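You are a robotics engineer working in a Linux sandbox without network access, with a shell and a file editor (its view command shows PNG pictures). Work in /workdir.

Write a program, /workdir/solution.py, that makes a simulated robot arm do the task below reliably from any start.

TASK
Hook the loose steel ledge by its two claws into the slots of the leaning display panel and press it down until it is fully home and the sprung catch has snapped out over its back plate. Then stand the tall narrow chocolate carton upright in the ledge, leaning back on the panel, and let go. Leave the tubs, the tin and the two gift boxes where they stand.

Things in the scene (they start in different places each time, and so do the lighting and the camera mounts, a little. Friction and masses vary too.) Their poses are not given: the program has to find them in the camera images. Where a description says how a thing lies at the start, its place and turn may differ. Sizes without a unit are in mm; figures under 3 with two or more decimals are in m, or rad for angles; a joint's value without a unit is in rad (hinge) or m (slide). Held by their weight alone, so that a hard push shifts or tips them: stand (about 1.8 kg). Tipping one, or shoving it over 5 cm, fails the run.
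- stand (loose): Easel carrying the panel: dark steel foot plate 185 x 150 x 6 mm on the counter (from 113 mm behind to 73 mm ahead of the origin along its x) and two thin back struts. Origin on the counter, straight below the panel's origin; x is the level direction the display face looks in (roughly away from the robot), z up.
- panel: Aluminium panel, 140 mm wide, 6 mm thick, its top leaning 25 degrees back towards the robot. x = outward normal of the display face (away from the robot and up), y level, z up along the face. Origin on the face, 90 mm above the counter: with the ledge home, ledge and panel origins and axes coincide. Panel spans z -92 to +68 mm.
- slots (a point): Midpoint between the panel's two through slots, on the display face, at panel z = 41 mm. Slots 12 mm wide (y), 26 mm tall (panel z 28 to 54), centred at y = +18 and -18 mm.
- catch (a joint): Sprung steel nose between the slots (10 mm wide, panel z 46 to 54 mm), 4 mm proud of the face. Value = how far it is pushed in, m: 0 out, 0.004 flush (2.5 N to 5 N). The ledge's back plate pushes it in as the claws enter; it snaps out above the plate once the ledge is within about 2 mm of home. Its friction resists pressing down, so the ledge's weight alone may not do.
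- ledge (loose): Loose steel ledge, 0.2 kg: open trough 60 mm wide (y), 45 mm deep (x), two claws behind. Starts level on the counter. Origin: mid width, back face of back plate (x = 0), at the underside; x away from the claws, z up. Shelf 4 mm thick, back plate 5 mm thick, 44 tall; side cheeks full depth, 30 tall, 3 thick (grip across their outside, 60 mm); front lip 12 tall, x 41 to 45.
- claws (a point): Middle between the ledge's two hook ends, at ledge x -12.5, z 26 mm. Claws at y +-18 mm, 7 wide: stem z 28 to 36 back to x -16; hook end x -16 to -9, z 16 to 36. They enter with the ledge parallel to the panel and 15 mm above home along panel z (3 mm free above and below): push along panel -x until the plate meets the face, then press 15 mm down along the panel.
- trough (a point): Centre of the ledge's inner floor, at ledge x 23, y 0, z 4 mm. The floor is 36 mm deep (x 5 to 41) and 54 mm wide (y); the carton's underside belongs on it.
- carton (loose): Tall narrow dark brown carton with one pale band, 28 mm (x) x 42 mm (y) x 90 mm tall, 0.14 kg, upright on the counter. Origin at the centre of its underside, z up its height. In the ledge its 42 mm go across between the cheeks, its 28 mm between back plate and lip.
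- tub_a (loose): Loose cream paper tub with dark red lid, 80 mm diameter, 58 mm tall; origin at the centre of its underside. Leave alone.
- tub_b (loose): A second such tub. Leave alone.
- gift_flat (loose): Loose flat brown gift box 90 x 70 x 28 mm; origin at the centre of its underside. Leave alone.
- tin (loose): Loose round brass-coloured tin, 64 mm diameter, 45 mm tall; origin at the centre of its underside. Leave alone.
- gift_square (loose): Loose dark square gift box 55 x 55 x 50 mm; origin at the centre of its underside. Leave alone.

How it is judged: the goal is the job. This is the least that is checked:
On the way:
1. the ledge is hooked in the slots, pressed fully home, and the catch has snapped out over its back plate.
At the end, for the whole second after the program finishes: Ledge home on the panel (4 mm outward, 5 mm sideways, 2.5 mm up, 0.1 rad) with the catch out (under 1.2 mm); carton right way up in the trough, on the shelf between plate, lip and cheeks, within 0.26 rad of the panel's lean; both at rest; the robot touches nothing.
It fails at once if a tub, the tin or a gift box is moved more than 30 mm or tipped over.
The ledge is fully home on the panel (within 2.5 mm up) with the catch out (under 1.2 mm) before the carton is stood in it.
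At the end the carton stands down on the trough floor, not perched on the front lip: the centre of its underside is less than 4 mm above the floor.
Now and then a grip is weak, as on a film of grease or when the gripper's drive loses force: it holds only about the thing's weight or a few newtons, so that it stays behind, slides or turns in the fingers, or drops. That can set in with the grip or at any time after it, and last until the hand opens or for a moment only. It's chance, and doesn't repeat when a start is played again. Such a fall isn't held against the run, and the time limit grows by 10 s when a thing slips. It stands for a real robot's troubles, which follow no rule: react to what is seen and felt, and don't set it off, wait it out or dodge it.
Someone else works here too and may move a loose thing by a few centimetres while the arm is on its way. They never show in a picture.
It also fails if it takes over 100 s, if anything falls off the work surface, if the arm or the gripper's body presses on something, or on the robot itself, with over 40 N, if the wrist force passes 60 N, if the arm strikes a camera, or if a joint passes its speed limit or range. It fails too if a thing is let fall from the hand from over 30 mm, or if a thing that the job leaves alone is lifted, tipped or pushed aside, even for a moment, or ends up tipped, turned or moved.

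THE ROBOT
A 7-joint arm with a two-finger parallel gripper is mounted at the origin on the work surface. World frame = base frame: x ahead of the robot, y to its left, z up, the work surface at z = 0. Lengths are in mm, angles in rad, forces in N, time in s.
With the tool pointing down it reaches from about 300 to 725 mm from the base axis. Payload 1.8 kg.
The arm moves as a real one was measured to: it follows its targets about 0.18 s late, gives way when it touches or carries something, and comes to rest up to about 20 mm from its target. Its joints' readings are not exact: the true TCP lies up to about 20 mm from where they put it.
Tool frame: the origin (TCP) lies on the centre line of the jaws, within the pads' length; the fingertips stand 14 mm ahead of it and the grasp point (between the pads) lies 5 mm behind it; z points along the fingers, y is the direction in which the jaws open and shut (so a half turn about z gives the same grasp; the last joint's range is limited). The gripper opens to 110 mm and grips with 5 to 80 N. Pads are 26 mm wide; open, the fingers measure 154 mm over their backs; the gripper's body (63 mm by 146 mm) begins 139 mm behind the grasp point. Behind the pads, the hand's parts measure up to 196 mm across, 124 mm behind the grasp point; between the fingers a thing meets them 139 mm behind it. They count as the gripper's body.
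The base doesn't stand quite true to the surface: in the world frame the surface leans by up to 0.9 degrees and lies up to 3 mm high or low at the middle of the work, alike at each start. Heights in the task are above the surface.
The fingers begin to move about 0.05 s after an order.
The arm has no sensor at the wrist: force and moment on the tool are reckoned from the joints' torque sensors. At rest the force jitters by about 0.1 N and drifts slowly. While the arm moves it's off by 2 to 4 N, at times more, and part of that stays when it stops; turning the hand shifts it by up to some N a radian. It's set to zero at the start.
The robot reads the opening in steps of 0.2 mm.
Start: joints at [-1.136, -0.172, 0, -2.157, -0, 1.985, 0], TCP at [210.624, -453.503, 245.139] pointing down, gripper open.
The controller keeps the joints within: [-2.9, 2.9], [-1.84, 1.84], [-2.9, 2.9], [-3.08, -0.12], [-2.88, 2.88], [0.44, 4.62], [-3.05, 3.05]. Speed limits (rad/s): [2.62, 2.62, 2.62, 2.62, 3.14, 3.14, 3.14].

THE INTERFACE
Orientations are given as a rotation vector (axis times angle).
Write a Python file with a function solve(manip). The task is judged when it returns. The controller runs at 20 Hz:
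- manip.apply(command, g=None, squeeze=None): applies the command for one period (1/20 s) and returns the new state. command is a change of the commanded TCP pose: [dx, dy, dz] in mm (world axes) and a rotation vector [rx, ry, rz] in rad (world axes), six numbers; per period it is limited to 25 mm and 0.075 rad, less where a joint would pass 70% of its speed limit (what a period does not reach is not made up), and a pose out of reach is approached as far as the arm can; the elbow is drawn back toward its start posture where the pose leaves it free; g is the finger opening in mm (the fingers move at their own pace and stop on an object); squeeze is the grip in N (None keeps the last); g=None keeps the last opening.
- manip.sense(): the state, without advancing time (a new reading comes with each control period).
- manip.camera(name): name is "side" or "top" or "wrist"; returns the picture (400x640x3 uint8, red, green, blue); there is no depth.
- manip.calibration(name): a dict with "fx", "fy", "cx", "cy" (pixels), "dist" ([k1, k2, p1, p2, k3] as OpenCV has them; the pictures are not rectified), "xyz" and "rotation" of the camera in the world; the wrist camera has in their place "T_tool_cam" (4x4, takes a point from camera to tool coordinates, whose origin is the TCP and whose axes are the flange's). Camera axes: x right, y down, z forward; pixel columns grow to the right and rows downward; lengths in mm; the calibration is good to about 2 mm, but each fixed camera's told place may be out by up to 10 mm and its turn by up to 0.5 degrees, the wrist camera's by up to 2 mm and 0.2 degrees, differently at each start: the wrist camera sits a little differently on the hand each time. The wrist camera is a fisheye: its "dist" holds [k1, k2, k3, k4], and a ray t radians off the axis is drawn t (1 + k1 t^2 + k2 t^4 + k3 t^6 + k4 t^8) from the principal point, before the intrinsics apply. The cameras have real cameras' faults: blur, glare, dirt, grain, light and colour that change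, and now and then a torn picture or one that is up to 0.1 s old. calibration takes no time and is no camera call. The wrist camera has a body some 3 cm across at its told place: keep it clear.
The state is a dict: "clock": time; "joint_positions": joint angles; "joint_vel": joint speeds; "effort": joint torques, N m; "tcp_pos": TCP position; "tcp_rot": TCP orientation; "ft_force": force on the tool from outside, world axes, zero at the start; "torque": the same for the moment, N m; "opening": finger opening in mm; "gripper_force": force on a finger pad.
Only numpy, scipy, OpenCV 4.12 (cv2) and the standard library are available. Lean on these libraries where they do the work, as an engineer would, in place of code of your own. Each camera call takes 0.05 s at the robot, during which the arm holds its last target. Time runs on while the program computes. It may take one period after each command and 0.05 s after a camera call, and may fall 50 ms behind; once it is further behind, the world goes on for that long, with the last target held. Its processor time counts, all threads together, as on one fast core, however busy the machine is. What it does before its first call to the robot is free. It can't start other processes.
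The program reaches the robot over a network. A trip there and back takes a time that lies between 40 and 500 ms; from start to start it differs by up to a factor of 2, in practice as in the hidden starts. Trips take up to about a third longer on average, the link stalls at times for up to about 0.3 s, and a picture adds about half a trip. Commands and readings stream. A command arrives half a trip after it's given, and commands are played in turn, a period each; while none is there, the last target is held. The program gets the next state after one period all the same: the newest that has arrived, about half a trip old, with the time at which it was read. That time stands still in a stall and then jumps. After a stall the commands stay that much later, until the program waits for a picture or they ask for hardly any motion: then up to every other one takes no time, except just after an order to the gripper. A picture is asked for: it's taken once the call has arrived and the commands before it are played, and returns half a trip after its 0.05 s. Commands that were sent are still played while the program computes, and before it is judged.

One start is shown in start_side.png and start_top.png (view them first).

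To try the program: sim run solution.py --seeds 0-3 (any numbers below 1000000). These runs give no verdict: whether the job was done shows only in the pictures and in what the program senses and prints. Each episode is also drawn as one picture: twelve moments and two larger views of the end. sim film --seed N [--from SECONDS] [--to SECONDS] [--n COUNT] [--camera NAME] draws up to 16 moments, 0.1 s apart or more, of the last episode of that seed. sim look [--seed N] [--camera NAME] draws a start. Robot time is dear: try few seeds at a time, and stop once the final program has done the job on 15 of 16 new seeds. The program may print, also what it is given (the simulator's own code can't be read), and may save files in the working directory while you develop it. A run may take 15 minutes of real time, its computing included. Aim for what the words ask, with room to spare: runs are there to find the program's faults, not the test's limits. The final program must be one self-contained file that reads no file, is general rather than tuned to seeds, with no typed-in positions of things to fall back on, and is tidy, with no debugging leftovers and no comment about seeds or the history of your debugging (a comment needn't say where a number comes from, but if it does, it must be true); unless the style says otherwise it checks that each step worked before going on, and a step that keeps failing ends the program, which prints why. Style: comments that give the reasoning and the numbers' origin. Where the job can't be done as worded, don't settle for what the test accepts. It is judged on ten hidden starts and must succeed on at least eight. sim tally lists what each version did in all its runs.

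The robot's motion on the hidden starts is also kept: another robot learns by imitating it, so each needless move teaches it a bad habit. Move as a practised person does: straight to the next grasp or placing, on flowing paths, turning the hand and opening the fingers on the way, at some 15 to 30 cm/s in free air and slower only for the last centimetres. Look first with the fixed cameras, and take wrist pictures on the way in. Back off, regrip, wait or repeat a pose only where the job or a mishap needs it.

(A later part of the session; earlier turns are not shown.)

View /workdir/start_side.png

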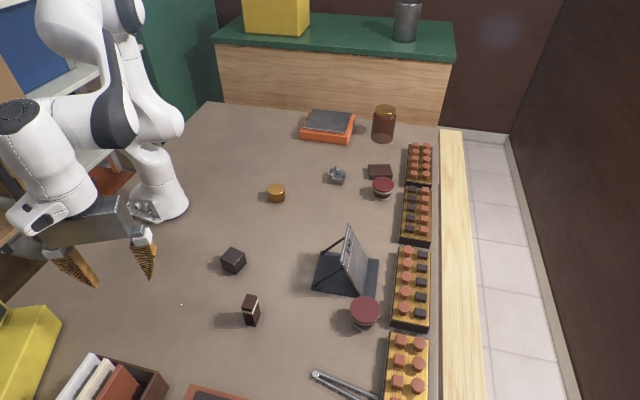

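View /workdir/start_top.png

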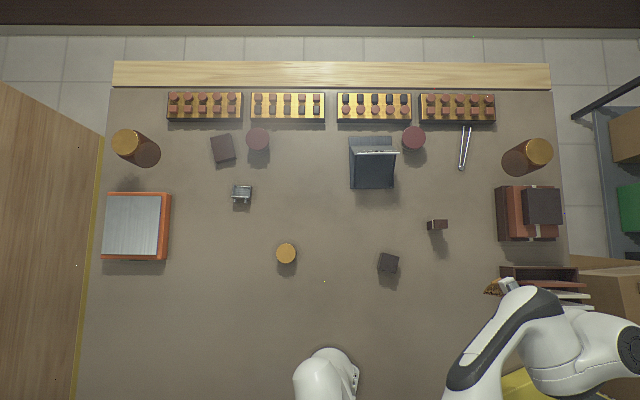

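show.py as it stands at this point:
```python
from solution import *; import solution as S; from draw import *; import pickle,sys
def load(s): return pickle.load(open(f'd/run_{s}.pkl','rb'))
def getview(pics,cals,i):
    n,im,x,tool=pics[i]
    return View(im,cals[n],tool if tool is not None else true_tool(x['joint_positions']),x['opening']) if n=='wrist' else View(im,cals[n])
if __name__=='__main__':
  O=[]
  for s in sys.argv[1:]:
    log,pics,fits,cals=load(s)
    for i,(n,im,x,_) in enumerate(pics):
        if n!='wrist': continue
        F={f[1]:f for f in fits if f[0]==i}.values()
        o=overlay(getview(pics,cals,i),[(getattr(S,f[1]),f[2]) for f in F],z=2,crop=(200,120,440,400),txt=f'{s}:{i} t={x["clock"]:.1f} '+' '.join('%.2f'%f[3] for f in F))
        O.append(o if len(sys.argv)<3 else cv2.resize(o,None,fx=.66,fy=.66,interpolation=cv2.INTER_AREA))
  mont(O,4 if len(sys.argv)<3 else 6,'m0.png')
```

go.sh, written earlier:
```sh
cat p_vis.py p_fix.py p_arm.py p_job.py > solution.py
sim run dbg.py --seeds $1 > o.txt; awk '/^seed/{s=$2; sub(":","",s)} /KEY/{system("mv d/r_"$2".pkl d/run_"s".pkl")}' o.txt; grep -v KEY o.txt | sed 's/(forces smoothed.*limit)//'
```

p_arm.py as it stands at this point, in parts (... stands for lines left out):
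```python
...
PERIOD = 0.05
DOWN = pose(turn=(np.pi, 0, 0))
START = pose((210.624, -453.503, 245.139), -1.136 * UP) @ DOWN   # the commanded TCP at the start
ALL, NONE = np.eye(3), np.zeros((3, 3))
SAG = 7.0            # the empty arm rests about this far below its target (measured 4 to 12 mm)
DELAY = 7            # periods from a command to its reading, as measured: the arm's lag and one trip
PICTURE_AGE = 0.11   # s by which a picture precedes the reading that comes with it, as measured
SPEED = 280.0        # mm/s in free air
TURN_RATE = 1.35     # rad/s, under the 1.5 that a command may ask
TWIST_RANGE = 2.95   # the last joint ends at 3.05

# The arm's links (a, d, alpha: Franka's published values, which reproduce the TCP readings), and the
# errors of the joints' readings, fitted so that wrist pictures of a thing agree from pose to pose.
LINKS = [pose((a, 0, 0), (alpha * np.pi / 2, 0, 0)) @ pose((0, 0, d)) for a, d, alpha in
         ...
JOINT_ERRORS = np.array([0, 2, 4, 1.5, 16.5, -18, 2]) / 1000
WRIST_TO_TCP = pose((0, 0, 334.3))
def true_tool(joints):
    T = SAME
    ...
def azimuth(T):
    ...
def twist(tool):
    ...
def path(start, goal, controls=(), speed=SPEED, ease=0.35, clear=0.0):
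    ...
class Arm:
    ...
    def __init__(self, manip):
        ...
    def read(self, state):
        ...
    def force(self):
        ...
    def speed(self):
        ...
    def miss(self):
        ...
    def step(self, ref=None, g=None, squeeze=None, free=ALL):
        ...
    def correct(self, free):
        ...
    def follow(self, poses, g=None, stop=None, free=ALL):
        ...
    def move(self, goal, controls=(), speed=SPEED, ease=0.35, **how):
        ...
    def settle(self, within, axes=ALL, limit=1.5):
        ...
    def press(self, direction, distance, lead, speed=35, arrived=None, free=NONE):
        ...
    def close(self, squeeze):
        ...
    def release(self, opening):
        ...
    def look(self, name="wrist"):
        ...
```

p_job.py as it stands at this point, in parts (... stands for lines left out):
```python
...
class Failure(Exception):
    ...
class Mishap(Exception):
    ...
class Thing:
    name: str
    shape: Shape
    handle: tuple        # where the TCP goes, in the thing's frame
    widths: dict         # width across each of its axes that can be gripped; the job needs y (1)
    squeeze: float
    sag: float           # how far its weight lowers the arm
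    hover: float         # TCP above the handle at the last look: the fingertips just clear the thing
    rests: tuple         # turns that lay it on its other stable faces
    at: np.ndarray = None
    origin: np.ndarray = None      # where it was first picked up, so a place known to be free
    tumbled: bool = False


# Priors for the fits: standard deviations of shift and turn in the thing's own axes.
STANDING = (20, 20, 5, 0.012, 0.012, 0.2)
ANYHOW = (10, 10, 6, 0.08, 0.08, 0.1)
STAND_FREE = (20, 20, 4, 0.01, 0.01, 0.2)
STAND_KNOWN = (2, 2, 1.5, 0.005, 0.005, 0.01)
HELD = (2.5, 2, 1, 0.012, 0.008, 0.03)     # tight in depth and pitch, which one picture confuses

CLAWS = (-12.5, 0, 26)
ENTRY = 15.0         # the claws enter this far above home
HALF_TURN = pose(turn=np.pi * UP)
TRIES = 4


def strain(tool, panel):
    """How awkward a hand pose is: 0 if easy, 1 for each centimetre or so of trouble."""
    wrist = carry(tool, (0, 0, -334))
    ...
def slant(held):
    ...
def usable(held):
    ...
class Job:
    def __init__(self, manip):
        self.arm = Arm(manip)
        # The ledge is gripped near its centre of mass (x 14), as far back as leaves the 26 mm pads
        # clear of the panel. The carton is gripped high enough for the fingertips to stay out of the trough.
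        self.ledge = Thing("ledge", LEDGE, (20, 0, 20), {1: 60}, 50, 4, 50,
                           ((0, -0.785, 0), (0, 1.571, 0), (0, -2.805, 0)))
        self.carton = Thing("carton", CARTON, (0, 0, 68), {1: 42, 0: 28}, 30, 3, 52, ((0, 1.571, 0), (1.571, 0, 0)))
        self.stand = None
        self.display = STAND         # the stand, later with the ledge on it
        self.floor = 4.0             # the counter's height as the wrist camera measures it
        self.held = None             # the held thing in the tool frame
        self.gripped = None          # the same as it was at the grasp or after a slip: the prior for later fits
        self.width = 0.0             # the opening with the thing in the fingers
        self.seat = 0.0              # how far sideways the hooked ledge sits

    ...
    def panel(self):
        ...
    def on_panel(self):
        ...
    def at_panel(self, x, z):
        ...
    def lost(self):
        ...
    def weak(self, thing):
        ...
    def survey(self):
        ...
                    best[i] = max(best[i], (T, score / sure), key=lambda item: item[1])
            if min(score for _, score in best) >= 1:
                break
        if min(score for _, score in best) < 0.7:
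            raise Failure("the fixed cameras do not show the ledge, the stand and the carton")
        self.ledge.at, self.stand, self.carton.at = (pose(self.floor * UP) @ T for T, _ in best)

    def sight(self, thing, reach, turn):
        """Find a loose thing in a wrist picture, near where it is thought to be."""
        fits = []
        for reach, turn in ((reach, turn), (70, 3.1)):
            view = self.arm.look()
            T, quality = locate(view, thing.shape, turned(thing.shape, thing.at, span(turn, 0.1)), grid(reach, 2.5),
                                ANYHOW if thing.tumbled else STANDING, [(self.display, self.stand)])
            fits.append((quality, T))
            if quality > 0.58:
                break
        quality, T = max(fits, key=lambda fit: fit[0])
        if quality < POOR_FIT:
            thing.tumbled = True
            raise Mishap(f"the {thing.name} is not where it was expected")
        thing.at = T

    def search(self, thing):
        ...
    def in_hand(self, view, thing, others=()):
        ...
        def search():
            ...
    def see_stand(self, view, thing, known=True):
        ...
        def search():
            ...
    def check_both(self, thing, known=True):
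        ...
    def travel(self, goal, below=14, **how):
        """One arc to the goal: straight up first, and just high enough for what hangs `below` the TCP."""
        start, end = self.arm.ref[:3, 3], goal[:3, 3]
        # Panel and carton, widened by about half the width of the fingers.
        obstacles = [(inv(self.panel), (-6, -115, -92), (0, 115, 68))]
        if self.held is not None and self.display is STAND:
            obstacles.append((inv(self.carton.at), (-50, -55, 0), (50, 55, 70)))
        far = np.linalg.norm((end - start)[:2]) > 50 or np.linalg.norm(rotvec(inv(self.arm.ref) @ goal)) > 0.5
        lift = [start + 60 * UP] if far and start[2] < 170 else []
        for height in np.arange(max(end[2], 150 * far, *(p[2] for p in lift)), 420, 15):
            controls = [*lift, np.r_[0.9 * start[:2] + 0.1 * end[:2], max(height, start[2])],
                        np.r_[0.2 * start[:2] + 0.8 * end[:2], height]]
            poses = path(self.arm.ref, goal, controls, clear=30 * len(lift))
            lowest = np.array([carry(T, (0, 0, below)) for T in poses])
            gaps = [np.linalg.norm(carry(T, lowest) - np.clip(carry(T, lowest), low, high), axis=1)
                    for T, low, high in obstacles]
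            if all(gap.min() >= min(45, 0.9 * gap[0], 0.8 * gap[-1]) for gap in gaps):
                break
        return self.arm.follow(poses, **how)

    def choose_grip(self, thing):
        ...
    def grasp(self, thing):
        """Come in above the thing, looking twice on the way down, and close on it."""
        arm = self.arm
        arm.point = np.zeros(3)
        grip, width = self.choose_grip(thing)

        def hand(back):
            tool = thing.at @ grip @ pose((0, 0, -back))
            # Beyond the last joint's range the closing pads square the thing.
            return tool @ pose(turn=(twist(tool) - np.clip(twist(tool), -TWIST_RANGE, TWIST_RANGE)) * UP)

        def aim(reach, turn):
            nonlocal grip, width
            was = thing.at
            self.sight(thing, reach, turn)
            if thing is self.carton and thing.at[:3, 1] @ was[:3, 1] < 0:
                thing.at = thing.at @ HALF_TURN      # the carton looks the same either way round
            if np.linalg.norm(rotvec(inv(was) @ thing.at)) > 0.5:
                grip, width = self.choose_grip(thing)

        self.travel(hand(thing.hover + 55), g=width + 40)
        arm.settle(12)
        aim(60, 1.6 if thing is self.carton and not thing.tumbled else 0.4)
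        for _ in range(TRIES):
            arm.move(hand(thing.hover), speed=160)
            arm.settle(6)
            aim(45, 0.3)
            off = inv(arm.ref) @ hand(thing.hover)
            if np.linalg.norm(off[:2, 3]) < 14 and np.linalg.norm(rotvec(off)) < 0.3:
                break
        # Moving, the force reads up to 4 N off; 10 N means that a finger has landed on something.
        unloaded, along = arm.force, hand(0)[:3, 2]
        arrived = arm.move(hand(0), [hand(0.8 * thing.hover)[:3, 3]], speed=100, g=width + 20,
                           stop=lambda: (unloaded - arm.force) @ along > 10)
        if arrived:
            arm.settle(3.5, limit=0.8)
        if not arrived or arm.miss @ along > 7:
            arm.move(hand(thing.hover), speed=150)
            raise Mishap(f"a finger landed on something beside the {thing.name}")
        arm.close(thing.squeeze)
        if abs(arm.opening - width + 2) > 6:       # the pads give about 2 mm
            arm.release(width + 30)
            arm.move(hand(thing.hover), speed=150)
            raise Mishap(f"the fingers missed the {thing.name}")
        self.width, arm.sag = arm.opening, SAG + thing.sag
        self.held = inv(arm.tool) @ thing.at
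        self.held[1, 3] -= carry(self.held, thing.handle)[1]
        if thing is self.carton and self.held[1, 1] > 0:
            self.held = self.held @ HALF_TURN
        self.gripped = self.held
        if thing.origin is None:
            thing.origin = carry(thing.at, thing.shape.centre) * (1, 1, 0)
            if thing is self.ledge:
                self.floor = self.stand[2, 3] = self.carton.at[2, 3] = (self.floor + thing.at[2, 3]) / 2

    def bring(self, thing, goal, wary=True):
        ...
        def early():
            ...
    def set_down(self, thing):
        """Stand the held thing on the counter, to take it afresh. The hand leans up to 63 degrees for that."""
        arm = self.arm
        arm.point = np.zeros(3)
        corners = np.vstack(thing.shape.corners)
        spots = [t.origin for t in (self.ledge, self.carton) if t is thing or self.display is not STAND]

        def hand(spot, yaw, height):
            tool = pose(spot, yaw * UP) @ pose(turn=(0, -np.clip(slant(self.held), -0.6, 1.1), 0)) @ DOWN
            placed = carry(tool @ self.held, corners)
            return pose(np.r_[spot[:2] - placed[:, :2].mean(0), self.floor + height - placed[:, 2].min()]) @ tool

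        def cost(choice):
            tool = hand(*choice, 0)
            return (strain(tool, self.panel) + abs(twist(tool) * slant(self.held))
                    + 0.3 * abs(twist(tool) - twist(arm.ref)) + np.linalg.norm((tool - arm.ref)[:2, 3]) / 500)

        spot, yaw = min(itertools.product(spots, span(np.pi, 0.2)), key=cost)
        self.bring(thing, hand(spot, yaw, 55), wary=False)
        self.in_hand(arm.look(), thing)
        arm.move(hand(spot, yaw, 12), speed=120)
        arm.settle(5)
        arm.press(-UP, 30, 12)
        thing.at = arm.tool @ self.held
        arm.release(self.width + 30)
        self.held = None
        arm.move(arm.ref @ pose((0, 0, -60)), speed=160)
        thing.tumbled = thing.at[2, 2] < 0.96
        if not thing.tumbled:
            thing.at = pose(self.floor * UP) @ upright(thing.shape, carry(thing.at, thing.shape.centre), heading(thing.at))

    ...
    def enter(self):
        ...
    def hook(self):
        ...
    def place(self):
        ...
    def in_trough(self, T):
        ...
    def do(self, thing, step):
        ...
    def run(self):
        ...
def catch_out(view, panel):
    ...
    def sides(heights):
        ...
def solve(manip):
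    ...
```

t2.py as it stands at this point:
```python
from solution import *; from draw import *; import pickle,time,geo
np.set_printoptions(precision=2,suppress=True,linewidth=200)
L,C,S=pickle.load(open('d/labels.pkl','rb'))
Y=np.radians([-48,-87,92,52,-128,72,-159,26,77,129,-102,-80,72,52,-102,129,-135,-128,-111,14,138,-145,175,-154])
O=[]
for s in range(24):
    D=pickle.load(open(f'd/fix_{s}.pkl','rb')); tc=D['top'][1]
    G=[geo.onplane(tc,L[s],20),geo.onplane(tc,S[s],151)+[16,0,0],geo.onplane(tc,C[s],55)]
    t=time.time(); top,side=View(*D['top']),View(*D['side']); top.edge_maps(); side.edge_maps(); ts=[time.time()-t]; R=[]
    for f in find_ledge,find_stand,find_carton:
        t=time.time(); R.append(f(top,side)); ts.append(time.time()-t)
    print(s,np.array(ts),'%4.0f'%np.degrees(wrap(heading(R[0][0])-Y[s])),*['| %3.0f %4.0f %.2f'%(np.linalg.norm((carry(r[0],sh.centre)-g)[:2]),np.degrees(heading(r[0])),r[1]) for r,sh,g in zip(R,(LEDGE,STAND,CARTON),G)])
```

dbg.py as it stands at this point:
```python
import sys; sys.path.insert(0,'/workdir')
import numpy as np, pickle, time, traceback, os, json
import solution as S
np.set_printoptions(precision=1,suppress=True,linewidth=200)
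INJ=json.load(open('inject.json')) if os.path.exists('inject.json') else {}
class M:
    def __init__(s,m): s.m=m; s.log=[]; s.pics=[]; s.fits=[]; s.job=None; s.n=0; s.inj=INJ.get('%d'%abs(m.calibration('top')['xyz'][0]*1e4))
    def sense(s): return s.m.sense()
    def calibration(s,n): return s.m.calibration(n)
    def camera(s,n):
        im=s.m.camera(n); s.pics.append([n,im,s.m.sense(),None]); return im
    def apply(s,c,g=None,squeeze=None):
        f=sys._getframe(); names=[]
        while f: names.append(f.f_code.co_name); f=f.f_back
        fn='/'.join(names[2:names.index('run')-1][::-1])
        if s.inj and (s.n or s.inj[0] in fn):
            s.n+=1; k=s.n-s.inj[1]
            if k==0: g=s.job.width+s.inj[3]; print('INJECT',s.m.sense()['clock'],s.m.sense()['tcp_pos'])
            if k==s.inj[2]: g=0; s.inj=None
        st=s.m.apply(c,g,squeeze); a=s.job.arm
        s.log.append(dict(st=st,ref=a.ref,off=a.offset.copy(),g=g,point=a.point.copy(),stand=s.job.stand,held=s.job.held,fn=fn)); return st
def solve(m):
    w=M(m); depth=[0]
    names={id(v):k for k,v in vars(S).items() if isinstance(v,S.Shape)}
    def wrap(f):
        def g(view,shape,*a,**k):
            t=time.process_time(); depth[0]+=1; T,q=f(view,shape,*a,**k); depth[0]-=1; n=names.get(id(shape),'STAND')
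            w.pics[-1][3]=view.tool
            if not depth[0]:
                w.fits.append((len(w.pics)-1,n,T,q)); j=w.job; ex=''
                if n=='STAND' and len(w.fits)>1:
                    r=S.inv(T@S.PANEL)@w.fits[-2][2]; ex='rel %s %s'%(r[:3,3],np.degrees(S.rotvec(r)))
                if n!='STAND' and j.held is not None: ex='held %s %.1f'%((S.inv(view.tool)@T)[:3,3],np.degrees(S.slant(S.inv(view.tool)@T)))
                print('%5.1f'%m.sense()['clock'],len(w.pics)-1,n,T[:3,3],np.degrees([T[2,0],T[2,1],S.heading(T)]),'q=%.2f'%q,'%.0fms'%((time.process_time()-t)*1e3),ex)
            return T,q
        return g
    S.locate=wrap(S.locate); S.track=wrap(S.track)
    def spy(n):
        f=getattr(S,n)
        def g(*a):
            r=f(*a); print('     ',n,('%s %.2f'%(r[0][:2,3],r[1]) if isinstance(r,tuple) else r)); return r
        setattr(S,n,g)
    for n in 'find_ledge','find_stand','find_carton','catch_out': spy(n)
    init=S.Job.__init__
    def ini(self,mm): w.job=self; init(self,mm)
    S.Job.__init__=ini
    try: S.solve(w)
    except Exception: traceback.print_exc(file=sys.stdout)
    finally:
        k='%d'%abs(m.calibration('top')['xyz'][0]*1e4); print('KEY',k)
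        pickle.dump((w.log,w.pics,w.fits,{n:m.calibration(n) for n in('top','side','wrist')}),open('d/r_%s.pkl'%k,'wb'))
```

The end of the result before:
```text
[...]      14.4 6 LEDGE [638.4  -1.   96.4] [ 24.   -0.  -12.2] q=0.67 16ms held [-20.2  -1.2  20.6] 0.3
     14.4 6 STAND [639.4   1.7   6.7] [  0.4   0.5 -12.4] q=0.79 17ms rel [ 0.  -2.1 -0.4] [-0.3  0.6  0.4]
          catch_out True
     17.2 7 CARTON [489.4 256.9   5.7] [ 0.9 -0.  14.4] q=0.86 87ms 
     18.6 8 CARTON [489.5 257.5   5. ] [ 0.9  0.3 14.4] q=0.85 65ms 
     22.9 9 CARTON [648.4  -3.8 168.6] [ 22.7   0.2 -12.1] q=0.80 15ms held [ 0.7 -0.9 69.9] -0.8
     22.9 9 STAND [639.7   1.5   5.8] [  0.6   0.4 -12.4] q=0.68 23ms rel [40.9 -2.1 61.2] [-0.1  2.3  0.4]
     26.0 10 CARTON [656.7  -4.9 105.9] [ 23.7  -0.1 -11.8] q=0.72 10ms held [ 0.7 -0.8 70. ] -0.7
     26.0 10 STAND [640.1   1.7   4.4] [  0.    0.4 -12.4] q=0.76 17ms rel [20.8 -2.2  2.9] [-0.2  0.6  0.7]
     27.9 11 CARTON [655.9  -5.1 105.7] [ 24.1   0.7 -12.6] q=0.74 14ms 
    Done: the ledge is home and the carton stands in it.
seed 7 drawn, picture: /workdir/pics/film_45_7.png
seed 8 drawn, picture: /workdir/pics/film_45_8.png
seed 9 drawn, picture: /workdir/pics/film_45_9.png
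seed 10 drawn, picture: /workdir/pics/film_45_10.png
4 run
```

```bash
cd /workdir; cat > pl.py <<'E'
from show import *
ims=[]
for s in sys.argv[1:]:
    log,pics,fits,cals=load(s); t=np.array([l['st']['clock'] for l in log]); k=np.r_[True,np.diff(t)>0]; L=[l for l,a in zip(log,k) if a]; t=t[k]
    P=np.array([true_tool(l['st']['joint_positions'])[:3,3] for l in L]); v=np.linalg.norm(np.gradient(P,t,axis=0),axis=1)
    W,H=1900,330; im=np.full((H,W,3),255,np.uint8); X=lambda t:t/max(36,t.max() if hasattr(t,'max') else 36)*1500; sc=1500/max(36,t[-1])
    for y in (100,200,300): cv2.line(im,(0,H-int(y*.9)),(1500,H-int(y*.9)),(220,220,220))
    for p in pics: cv2.line(im,(int(p[2]['clock']*sc),0),(int(p[2]['clock']*sc),H),(0,200,255))
    for y,c in (v,(255,0,0)),(P[:,2],(0,0,255)),(np.array([l['st']['opening'] for l in L]),(0,150,0)),(np.array([abs(l['st']['joint_vel'][6])*100 for l in L]),(200,0,200)):
        cv2.polylines(im,[np.c_[t*sc,H-1-y*.9].astype(np.int32)],False,c,1,cv2.LINE_AA)
    for a in range(0,int(t[-1]),5): cv2.putText(im,str(a),(int(a*sc),12),0,.4,(0,0,0))
    cv2.polylines(im,[np.c_[1700-P[:,1]*.4,H-P[:,2]*.4-10].astype(np.int32)],False,(0,0,0),1,cv2.LINE_AA)
    cv2.polylines(im,[np.c_[1700-P[:,1]*.4,300-P[:,0]*.4].astype(np.int32)],False,(255,0,0),1,cv2.LINE_AA)
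    cv2.line(im,(0,0),(W,0),(0,0,0)); ims.append(im)
cv2.imwrite('m0.png',np.vstack(ims))
E
python3 pl.py 7 8 9 10
```

View /workdir/m0.png

View /workdir/pics/film_45_9.png

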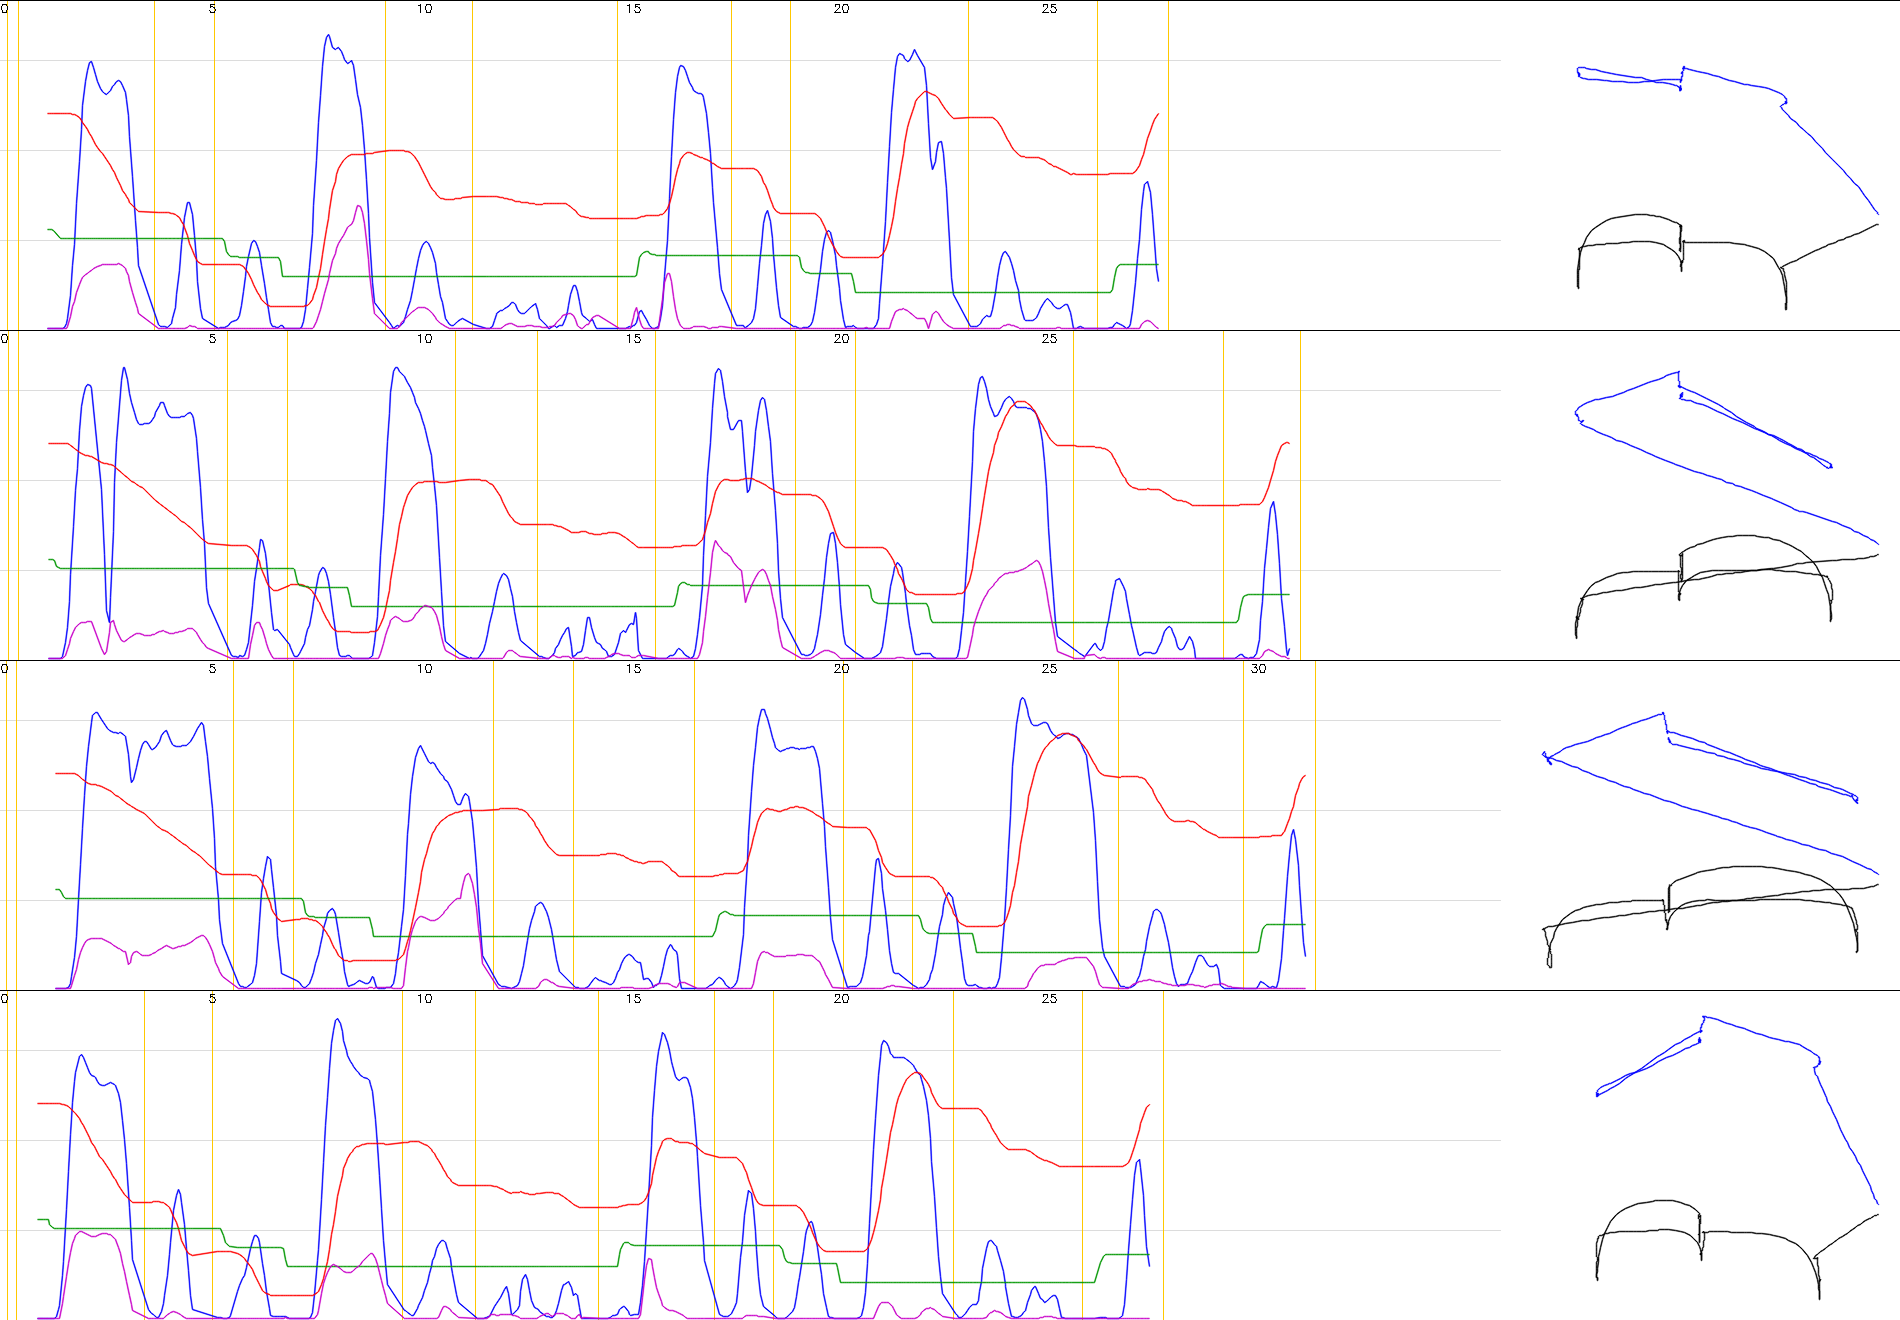

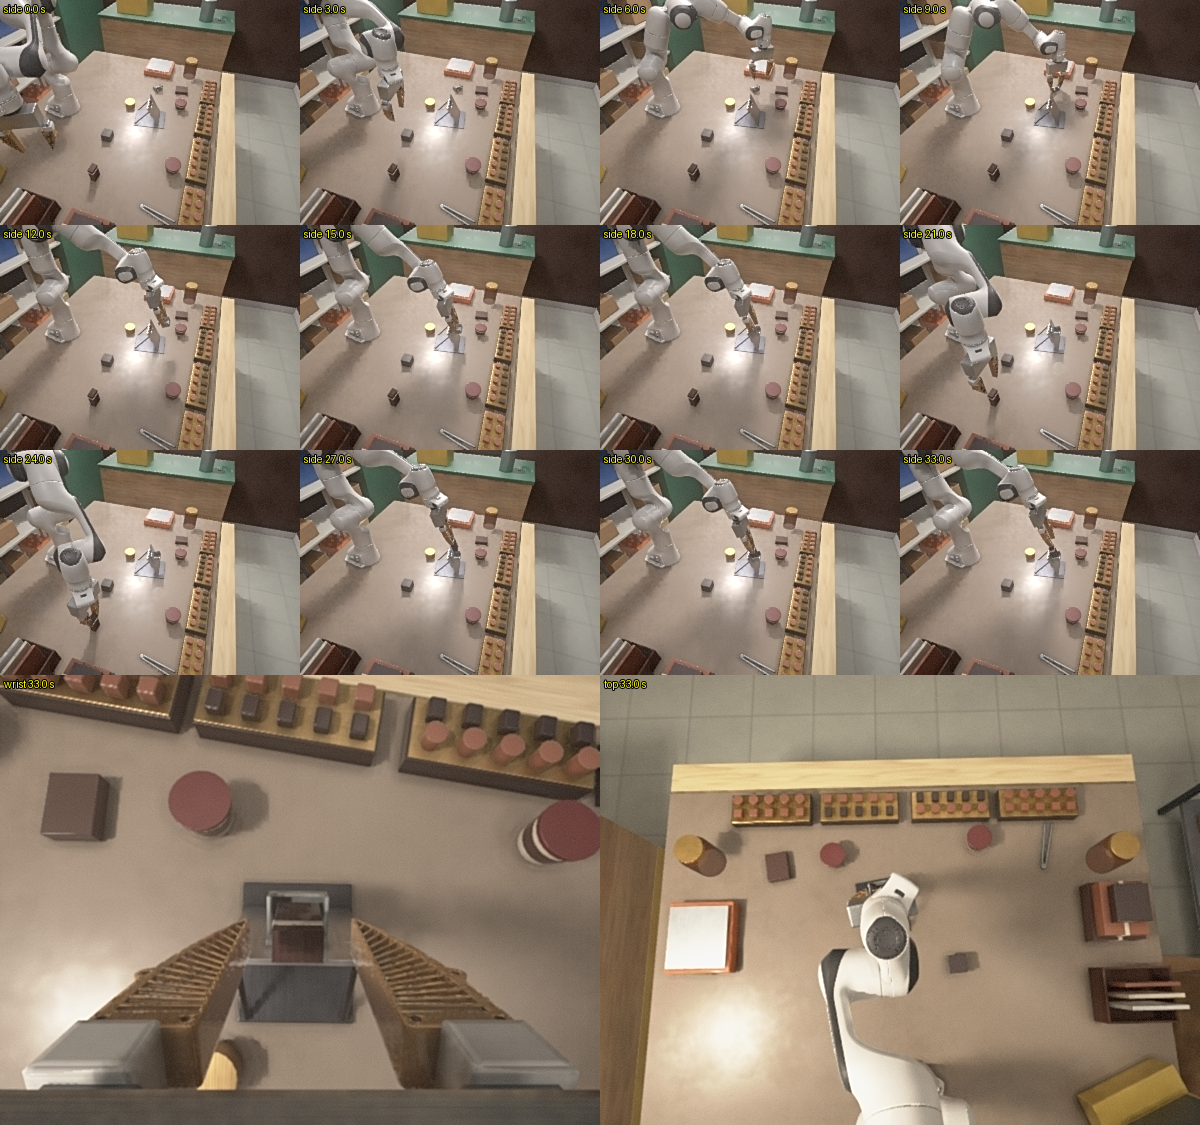

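```bash
cd /workdir; python3 - <<'E'
def sub(s,a,b):
    assert s.count(a)==1,(s.count(a),a); return s.replace(a,b)
s=open('p_arm.py').read(); s=sub(s,"SPEED = 280.0","SPEED = 260.0"); open('p_arm.py','w').write(s)
s=open('p_job.py').read()
s=sub(s,"    hover: float         # TCP above the handle at the last look: the fingertips just clear the thing\n","")
s=sub(s,"{1: 60}, 50, 4, 50,\n                           (","{1: 60}, 50, 4, (")
s=sub(s,"30, 3, 52, (","30, 3, (")
s=sub(s,"HALF_TURN = pose","HOVER = 75.0         # the look before a grasp is from this high: the fingertips clear the 58 mm tubs\nHALF_TURN = pose")
a=s.index('        def aim(reach, turn):'); b=s.index('        # Moving, the force reads')
s=s[:a]+'''        self.travel(hand(HOVER), g=width + 45)
        for _ in range(TRIES):
            arm.settle(7)
            was = thing.at
            self.sight(thing)
            if thing is self.carton and thing.at[:3, 1] @ was[:3, 1] < 0:
                thing.at = thing.at @ HALF_TURN      # the carton looks the same either way round
            if np.linalg.norm(rotvec(inv(was) @ thing.at)) > 0.5:
                grip, width = self.choose_grip(thing)
            # The way down can take up this much; for more, go over the thing and look again.
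            off = inv(arm.ref) @ hand(HOVER)
            if np.linalg.norm(off[:2, 3]) < 28 and np.linalg.norm(rotvec(off)) < 0.35:
                break
            arm.move(hand(HOVER), speed=160)
'''+s[b:]
s=sub(s,"[hand(0.8 * thing.hover)[:3, 3]], speed=100, g=width + 20,","[hand(0.85 * HOVER)[:3, 3], hand(0.5 * HOVER)[:3, 3]], speed=120, g=width + 22,")
s=s.replace("thing.hover","HOVER").replace("looking twice on the way down, and close on it","look, and close on it")
s=sub(s,"def sight(self, thing, reach, turn):","def sight(self, thing):")
s=sub(s,"((reach, turn), (70, 3.1))","((55, 0.4), (75, 3.1))")
s=sub(s,"        if self.held is not None and self.display is STAND:","        if self.display is STAND:")
s=sub(s,"        arm.settle(5)\n        arm.press(-UP","        arm.settle(5)\n        arm.press(-UP")
open('p_job.py','w').write(s)
import pickle,json
key=lambda s:'%d'%abs(pickle.load(open(f'd/fix_{s}.pkl','rb'))['top'][1]['xyz'][0]*1e4)
json.dump({key(11):['enter/bring',22,5,10],key(12):['place/bring',20,5,10],key(13):['enter/move',14,5,10],key(14):['place/move',3,5,10]},open('inject.json','w'))
E
sh go.sh 11-14
```

```text
seed 11: stopped at 110.01 s: out of time (110.01 s, 5.21 s of it while the program computed)
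  peaks : {'wrist_N': 13.99, 'joint_speed': 0.73}
  printed:
          find_ledge [345.6 278.1] 3.49
          find_stand [572.2  96.5] 1.59
          find_carton [ 495. -409.] 2.80
      5.2 2 LEDGE [361.1 284.5   3.9] [  0.2   0.2 -80.3] q=0.72 77ms 
    INJECT 8.0833 [393.5 259.3 130.6]
    8.6 s: the ledge slipped out of the fingers
     11.3 3 LEDGE [483.2 160.3  12.2] [  -0.7    2.6 -174.9] q=0.51 802ms 
     11.8 3 LEDGE [467.6 159.4   2.5] [42.3  1.1 94.2] q=0.41 787ms 
     12.3 3 LEDGE [478.5 160.1  43.7] [ -53.9   -0.3 -175.5] q=0.57 762ms 
     12.8 3 LEDGE [437.9 157.4  33.6] [  26.5    1.  -175.1] q=0.64 698ms 
     14.6 4 LEDGE [436.4 158.7  29.7] [  26.7   -0.2 -175.2] q=0.59 102ms 
    17.1 s: the ledge has to be stood up first
     20.7 5 LEDGE [348.5 256.3  80.5] [ 56.8   1.6 161.9] q=0.60 126ms held [-24.3   1.4  -6.9] 147.9
     30.0 6 LEDGE [393.2 236.2  14.2] [ -1.2  -0.8 161.3] q=0.50 642ms 
     30.5 6 LEDGE [356.7 246.1  11.2] [ 52.5   2.9 161.6] q=0.50 673ms 
     31.0 6 LEDGE [351.6 249.8  48.6] [-57.3   0.8 -18.8] q=0.87 586ms 
     31.5 6 LEDGE [394.  235.5  44.5] [  5.4   1.5 -18.7] q=0.70 520ms 
     34.7 7 LEDGE [349.8 251.   51.5] [-57.3   0.2 -18.2] q=0.57 87ms 
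     35.5 8 LEDGE [350.3 250.9  51.8] [-57.3   0.2 -18.2] q=0.57 392ms 
    37.8 s: the ledge has to be stood up first
     41.4 9 LEDGE [367.  263.6  44. ] [  0.3  -1.1 -22.5] q=0.71 15ms held [-45.3   5.3  -3.3] 58.6
     49.7 10 LEDGE [370.8 257.2   6.5] [ -0.   -0.1 -21.9] q=0.75 104ms 
     56.2 11 LEDGE [625.7  86.  152.4] [ 23.6  -2.9 -23.8] q=0.82 11ms held [-34.5   3.5  17.7] 0.9
     56.3 11 STAND [586.5  95.3   6.9] [  0.2  -0.  -16.9] q=0.77 63ms rel [60.4  2.5 32.9] [-5.5  1.  -5.1]
     59.1 12 LEDGE [613.   86.6 107.8] [ 23.4  -4.2 -25.3] q=0.80 20ms held [-34.4   3.5  17.5] 1.0
     59.1 12 STAND [586.7  95.6   7. ] [  0.3  -0.  -16.9] q=0.78 16ms rel [30.1 -1.  -2.2] [-7.3  1.4 -5.9]
     61.2 13 LEDGE [613.4  86.2 108.1] [ 23.5  -4.4 -25.2] q=0.81 20ms held [-34.4   3.5  17.5] 1.0
     61.2 13 STAND [586.8  95.4   6.9] [  0.3  -0.1 -16.9] q=0.81 15ms rel [30.7 -1.1 -2.1] [-7.4  1.3 -5.7]
     63.2 14 LEDGE [613.7  86.  108.1] [ 23.6  -4.4 -25.3] q=0.81 18ms held [-34.4   3.5  17.5] 1.0
     63.2 14 STAND [586.8  95.5   6.7] [  0.4  -0.1 -16.8] q=0.78 15ms rel [31.1 -1.5 -2.2] [-7.4  1.3 -5.9]
     65.3 15 LEDGE [613.7  86.8 108.1] [ 23.6  -4.3 -25.2] q=0.80 16ms held [-34.4   3.5  17.5] 1.0
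     65.3 15 STAND [587.   95.4   6.9] [  0.4  -0.1 -16.8] q=0.80 14ms rel [30.7 -0.7 -2.2] [-7.4  1.4 -5.8]
     69.2 16 LEDGE [602.   89.  101.8] [ 24.1  -4.3 -25.1] q=0.76 21ms held [-34.3   3.5  17.4] 0.9
     69.2 16 STAND [587.9  95.7   7.3] [  0.7   0.  -16.2] q=0.82 22ms rel [16.8 -2.4 -3.1] [-7.7  1.  -6.1]
     72.0 17 LEDGE [611.5  86.5 109.5] [ 24.8  -3.6 -25.5] q=0.81 12ms held [-34.4   3.6  17.5] 1.0
     72.0 17 STAND [587.8  95.6   7.2] [  0.7   0.  -16.3] q=0.81 10ms rel [29.2 -2.  -0.3] [-7.3  0.3 -6.7]
     74.0 18 LEDGE [611.5  86.5 109.5] [ 24.8  -3.6 -25.5] q=0.81 12ms held [-34.4   3.6  17.5] 1.0
     74.0 18 STAND [587.8  95.5   7. ] [  0.7   0.  -16.3] q=0.82 11ms rel [29.2 -2.  -0.3] [-7.3  0.3 -6.7]
     76.1 19 LEDGE [611.6  86.5 109.5] [ 24.8  -3.6 -25.4] q=0.82 13ms held [-34.4   3.5  17.5] 1.0
     76.1 19 STAND [587.8  95.5   7. ] [  0.8   0.  -16.4] q=0.82 14ms rel [29.3 -1.9 -0.2] [-7.2  0.4 -6.6]
     78.2 20 LEDGE [611.5  86.5 109.5] [ 24.8  -3.6 -25.4] q=0.82 13ms held [-34.4   3.6  17.5] 1.0
     78.2 20 STAND [587.8  95.5   6.9] [  0.8   0.  -16.4] q=0.82 11ms rel [29.3 -1.9 -0.1] [-7.2  0.4 -6.6]
     82.1 21 LEDGE [602.4  89.  101. ] [ 24.2  -4.2 -24.9] q=0.76 17ms held [-34.4   3.6  17.3] 1.1
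     82.1 21 STAND [588.2  95.7   6.9] [  0.9   0.1 -16.2] q=0.85 16ms rel [16.9 -2.3 -3.7] [-7.6  1.1 -6. ]
     85.0 22 LEDGE [612.4  86.6 109.5] [ 25.1  -3.6 -25.3] q=0.82 18ms held [-34.4   3.6  17.4] 1.0
     85.0 22 STAND [588.   95.5   6.8] [  0.9   0.1 -16.3] q=0.82 14ms rel [30.1 -1.6 -0.4] [-7.2  0.2 -6.5]
     87.0 23 LEDGE [612.4  86.6 109.5] [ 25.1  -3.6 -25.3] q=0.82 13ms held [-34.4   3.6  17.4] 1.0
     87.0 23 STAND [588.   95.5   6.7] [  0.9   0.1 -16.4] q=0.82 10ms rel [30.2 -1.5 -0.3] [-7.2  0.2 -6.4]
     89.1 24 LEDGE [612.4  86.5 109.5] [ 25.   -3.6 -25.3] q=0.82 18ms held [-34.4   3.6  17.4] 1.0
     89.1 24 STAND [588.1  95.3   6.7] [  0.9   0.  -16.5] q=0.82 13ms rel [30.1 -1.4 -0.4] [-7.1  0.2 -6.4]
     91.2 25 LEDGE [612.4  86.6 109.5] [ 25.1  -3.6 -25.3] q=0.82 15ms held [-34.4   3.6  17.4] 1.0
     91.2 25 STAND [588.1  95.3   6.7] [  1.    0.  -16.5] q=0.82 9ms rel [30.1 -1.4 -0.5] [-7.1  0.2 -6.3]
     95.4 26 LEDGE [602.   90.3 102.9] [ 24.6  -3.9 -24.8] q=0.77 15ms held [-34.3   3.5  17.4] 0.9
     95.4 26 STAND [588.3  95.5   6.5] [  1.    0.1 -16.3] q=0.85 10ms rel [17.4 -1.  -1.3] [-7.3  0.8 -5.9]
    96.2 s: the claws do not enter the slots
    100.1 27 LEDGE [370.2 262.4  47.6] [0.6 0.2 0.4] q=0.71 14ms held [-34.5   3.5  17.7] 0.8
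    107.7 28 LEDGE [367.8 258.4   6.6] [0.1 0.  0.6] q=0.71 76ms 
seed 12: ran (62.46 s, 4.04 s of it while the program computed)
  peaks : {'wrist_N': 31.03, 'joint_speed': 0.72}
  printed:
          find_ledge [ 501.4 -368.8] 4.11
          find_stand [700.4 105.4] 1.55
          find_carton [531. 294.] 2.97
      4.1 2 LEDGE [ 505.1 -383.4    5.8] [ 0.2 -0.1 65.7] q=0.70 80ms 
      9.4 3 LEDGE [732.5  91.3 171. ] [ 22.7  -0.5 -11.7] q=0.69 18ms held [-18.6   0.7  20.5] 0.2
      9.5 3 STAND [706.2  98.2   9.3] [  0.6   0.5 -11.4] q=0.84 89ms rel [56.3 -0.2 52.6] [-1.   2.3  0.1]
     11.8 4 LEDGE [723.6  93.1 123. ] [ 23.6  -0.3 -10.6] q=0.74 16ms held [-18.7   0.8  20.8] 0.2
     11.8 4 STAND [706.8  98.    9.5] [  0.6   0.6 -11.3] q=0.72 12ms rel [26.8 -0.4 13.2] [-0.6  1.3  1. ]
     15.1 5 LEDGE [705.6  95.5 100. ] [ 24.7   0.4 -10.7] q=0.65 139ms held [-18.8   0.9  20.9] 0.2
     15.1 5 STAND [706.4  98.4   9.5] [  0.5   0.6 -11.2] q=0.70 19ms rel [ 0.8 -2.   0.2] [-0.  -0.   0.5]
          catch_out True
     17.9 6 CARTON [534.4 288.5   8.2] [ 0.7  0.1 21.2] q=0.82 68ms 
    INJECT 20.6 [560.2 284.3 159.8]
    21.1 s: the carton slipped out of the fingers
     23.2 7 CARTON [620.5 174.2   7.6] [  2.3   1.6 -12.2] q=0.31 349ms 
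     23.4 7 CARTON [612.3 269.6  27.4] [-57.2   3.4   8.5] q=0.76 382ms 
     23.7 7 CARTON [613.4 263.4  21.1] [  4.   57.1 154.2] q=0.60 491ms 
     25.5 8 CARTON [612.5 269.7  22.3] [-57.3   0.8   8.8] q=0.74 82ms 
    27.8 s: the carton has to be stood up first
     31.2 9 CARTON [564.7 284.   82.9] [-43.5   0.7   9.4] q=0.74 11ms held [-66.3  -0.4  -3.4] 93.2
     40.3 10 CARTON [697.7 404.9   8.7] [ -0.1 -14.  157.7] q=0.28 324ms 
     40.7 10 CARTON [607.5 273.2  27.2] [-57.3  -1.    9.3] q=0.74 486ms 
     40.9 10 CARTON [609.  272.6  22.8] [ 18.1  54.1 175.6] q=0.54 297ms 
     43.8 11 CARTON [606.2 275.3  25.9] [-57.3   1.5   8.7] q=0.73 52ms 
    45.3 s: a finger landed on something beside the carton
     48.4 12 CARTON [646.  277.    6.4] [ -0.2  -0.5 -80.1] q=0.30 451ms 
     48.6 12 CARTON [607.  274.1  23.5] [-57.3   0.4   9.3] q=0.75 453ms 
     48.9 12 CARTON [651.1 320.9  31.4] [ 0.1 57.3 21.4] q=0.28 413ms 
     51.7 13 CARTON [605.9 275.4  25.7] [-57.3   1.6   8.7] q=0.74 76ms 
    53.1 s: a finger landed on something beside the carton
     56.1 14 CARTON [646.9 272.    6.6] [  2.9  -0.3 -79. ] q=0.31 424ms 
     56.4 14 CARTON [607.1 274.   23.5] [-57.3   0.3   9.4] q=0.74 451ms 
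     56.6 14 CARTON [653.1 319.9  22.2] [   0.1   57.2 -153.7] q=0.28 386ms 
     59.4 15 CARTON [606.  275.4  25.5] [-57.3   1.6   8.8] q=0.74 86ms 
    61.0 s: a finger landed on something beside the carton
    Stopped: the step with the carton keeps going wrong
seed 13: ran (62.53 s, 10.95 s of it while the program computed)
  peaks : {'wrist_N': 28.08, 'joint_speed': 0.72}; upsets: ['ledge was moved 32 mm at 2.2 s']
  printed:
          find_ledge [ 586.1 -291.9] 3.49
          find_stand [636.6 -13.8] 1.40
          find_carton [450. 261.] 2.28
      3.8 2 LEDGE [ 566.5 -330.4    5.9] [ 0.4 -0.3 49.6] q=0.80 100ms 
      5.0 3 LEDGE [ 567.  -331.5    6.3] [ 0.6 -0.6 49.8] q=0.85 78ms 
      9.6 4 LEDGE [676.8 -20.  168.8] [22.4 -0.1 -7.2] q=0.74 14ms held [-18.5   2.6  21. ] -0.5
      9.7 4 STAND [628.6 -23.9   6.5] [-0.1  0.  -8.6] q=0.82 67ms rel [73.  11.2 45.9] [0.5 1.8 1.3]
    INJECT 10.3083 [688.5 -25.2 195.4]
     11.9 5 LEDGE [646.3 -25.9 122.1] [23.1 -0.  -8.4] q=0.33 97ms held [-19.    0.6  21. ] -0.5
    11.9 s: the ledge fell
     13.9 6 LEDGE [ 558.9 -124.     6.4] [ -2.9  -1.6 -24.1] q=0.50 733ms 
     14.4 6 LEDGE [575.5  13.7  30.8] [49.3  3.2 -9.9] q=0.46 834ms 
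     14.7 6 LEDGE [ 602.4 -139.1   51.5] [-57.3   0.3 156.2] q=0.58 513ms 
     15.0 6 LEDGE [ 559.5 -120.5   47.7] [ 17.    0.1 156.6] q=0.59 518ms 
     17.1 7 LEDGE [765.   62.2   9.6] [ -5.5   4.8 -55.2] q=0.59 816ms 
     17.6 7 LEDGE [778.3  41.9   6.6] [ 44.2  -4.6 125.1] q=0.58 968ms 
     18.1 7 LEDGE [791.4  18.   49.2] [-57.1  -3.9 123.9] q=0.43 758ms 
     18.6 7 LEDGE [765.8  56.4  49.6] [  3.2  -3.4 123.5] q=0.62 718ms 
     21.4 8 LEDGE [766.1  63.6  60.9] [  4.9  -2.7 124.5] q=0.46 105ms 
     22.1 9 LEDGE [767.   61.3  58.6] [  3.3  -3.3 124.7] q=0.46 441ms 
    21.8 s: the ledge is not where it was expected
     26.2 10 LEDGE [863.4  44.9   9.9] [-8.  -7.4 91.4] q=0.47 728ms 
     26.7 10 LEDGE [846.5  45.2  14. ] [ 50.8   4.5 178.4] q=0.54 657ms 
     27.3 10 LEDGE [827.   48.2  50.5] [-56.5  -5.7  -1.4] q=0.62 611ms 
     27.8 10 LEDGE [765.2  56.3  36.3] [  9.3   0.8 123.6] q=0.74 490ms 
     30.7 11 LEDGE [764.3  67.6  39.4] [  9.8  -4.2 125.3] q=0.44 78ms 
     31.3 12 LEDGE [793.3  23.4  39.6] [ 19.7   1.7 -56.9] q=0.50 531ms 
    30.9 s: the ledge is not where it was expected
     35.0 13 LEDGE [765.8  55.7   5.8] [ -0.3   0.3 -56.5] q=0.47 669ms 
     35.5 13 LEDGE [864.2 -56.4  -7.4] [38.1 -9.2 91.7] q=0.47 781ms 
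     36.0 13 LEDGE [826.7  48.5  54.1] [-56.9  -5.6  -0.4] q=0.61 722ms 
     36.3 13 LEDGE [765.2  56.5  36. ] [  9.6   0.9 123.5] q=0.74 675ms 
     39.3 14 LEDGE [764.8  67.3  38.8] [  9.8  -3.3 124.6] q=0.44 76ms 
     39.8 15 LEDGE [792.6  25.2  40.5] [ 20.4   0.7 -56.9] q=0.52 375ms 
    42.2 s: the ledge has to be stood up first
     46.9 16 LEDGE [ 579.2 -294.2   81.7] [ 48.9  -1.3 170.9] q=0.65 99ms held [-14.9  -1.7   7.5] 111.7
     55.3 17 LEDGE [ 499.5 -369.7    5.9] [-0.5  3.8 15.2] q=0.36 735ms 
     55.8 17 LEDGE [ 510.8 -368.9    5.7] [ 44.9   1.  144.3] q=0.57 810ms 
     56.2 17 LEDGE [ 565.4 -281.6   50.2] [-57.3   0.6  -9.6] q=0.83 641ms 
     56.5 17 LEDGE [ 568.6 -282.4   33.4] [ 22.5   8.7 168. ] q=0.52 472ms 
     59.2 18 LEDGE [ 563.8 -282.2   47.8] [-57.3   0.1  -9.3] q=0.76 97ms 
    61.1 s: a finger landed on something beside the ledge
    Stopped: the step with the ledge keeps going wrong
seed 14: ran (42.34 s, 4.72 s of it while the program computed)
  peaks : {'wrist_N': 12.32, 'joint_speed': 0.71}
  printed:
          find_ledge [582.4 266.1] 3.69
          find_stand [600.4  30.6] 1.56
          find_carton [ 410. -212.] 2.23
      5.7 2 LEDGE [589.  257.6   7.2] [   0.2   -0.3 -107.3] q=0.80 106ms 
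     10.2 3 LEDGE [638.   35.9 168.1] [22.2  0.6 10.4] q=0.75 18ms held [-21.9   1.   18.7] 1.1
     10.2 3 STAND [605.   19.2   7.4] [ 0.1 -0.  12.4] q=0.82 96ms rel [62.7  9.  48.6] [-0.3  2.3 -2.1]
     11.9 4 LEDGE [620.  24. 120.] [22.5  0.3 11.3] q=0.76 17ms held [-22.1   0.9  19.1] 1.0
     11.9 4 STAND [605.9  20.1   8.1] [ 0.4  0.1 12.3] q=0.82 16ms rel [23.1  0.9 13.2] [-0.2  2.3 -1. ]
     15.4 5 LEDGE [607.   17.7  94.9] [23.9 -0.  11.3] q=0.66 18ms held [-22.2   1.   19.1] 1.3
     15.4 5 STAND [605.9  20.7   8.1] [ 0.5  0.2 12.4] q=0.79 17ms rel [-0.3 -3.  -3.4] [-0.6  0.8 -0.9]
          catch_out True
     18.8 6 CARTON [ 414.2 -228.1    4.8] [ 0.3 -0.  31.6] q=0.80 81ms 
     23.9 7 CARTON [616.8  16.4 169.5] [22.5  0.1 11.9] q=0.73 15ms held [ 3.6  1.9 69.3] -1.2
     23.9 7 STAND [606.1  20.1   7.4] [ 0.9  0.1 12.2] q=0.73 23ms rel [41.5 -5.5 60. ] [-0.1  2.8 -0.3]
    INJECT 24.0167 [592.5   6.8 237. ]
     27.2 8 CARTON [621.9  18.1 143.6] [25.3 -0.7 11.6] q=0.56 64ms held [ 4.4  1.9 69.1] -0.6
    27.2 s: the carton fell
     29.8 9 CARTON [503.8 110.1   6.8] [ 0.5 -1.9 63.3] q=0.41 454ms 
     30.1 9 CARTON [651.7  40.4  20.6] [-57.3   0.  180. ] q=0.00 457ms 
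     30.4 9 CARTON [577.3  23.8  22.5] [   0.1   57.3 -162.7] q=0.45 459ms 
     32.6 10 CARTON [646.8  84.4   0.6] [  -2.9    7.4 -168.4] q=0.47 358ms 
     33.0 10 CARTON [542.9  64.9  24.3] [-56.5  -9.4  12.4] q=0.37 350ms 
     33.5 10 CARTON [658.2  23.   53.8] [-1.9 57.2 43.2] q=0.41 509ms 
     36.9 11 CARTON [538.1 -52.2  12.4] [  -3.1  -11.3 -168.5] q=0.37 446ms 
     37.2 11 CARTON [601.4 -43.5  36. ] [ -56.3  -10.8 -168. ] q=0.33 527ms 
     37.4 11 CARTON [603.3 -50.1  33.1] [ -11.3   56.2 -165. ] q=0.32 354ms 
     40.4 12 CARTON [497.2  40.6   9.6] [  -8.     1.1 -168.8] q=0.30 533ms 
     40.7 12 CARTON [600.3 -46.2  20.7] [-57.3  -0.  177.9] q=0.32 410ms 
     41.0 12 CARTON [596.6 -42.2  17.7] [  -3.4   57.1 -141.2] q=0.33 421ms 
    Stopped: the carton fell and cannot be found
seed 11 drawn, picture: /workdir/pics/film_49_11.png
seed 12 drawn, picture: /workdir/pics/film_49_12.png
seed 13 drawn, picture: /workdir/pics/film_49_13.png
seed 14 drawn, picture: /workdir/pics/film_49_14.png
4 run
```

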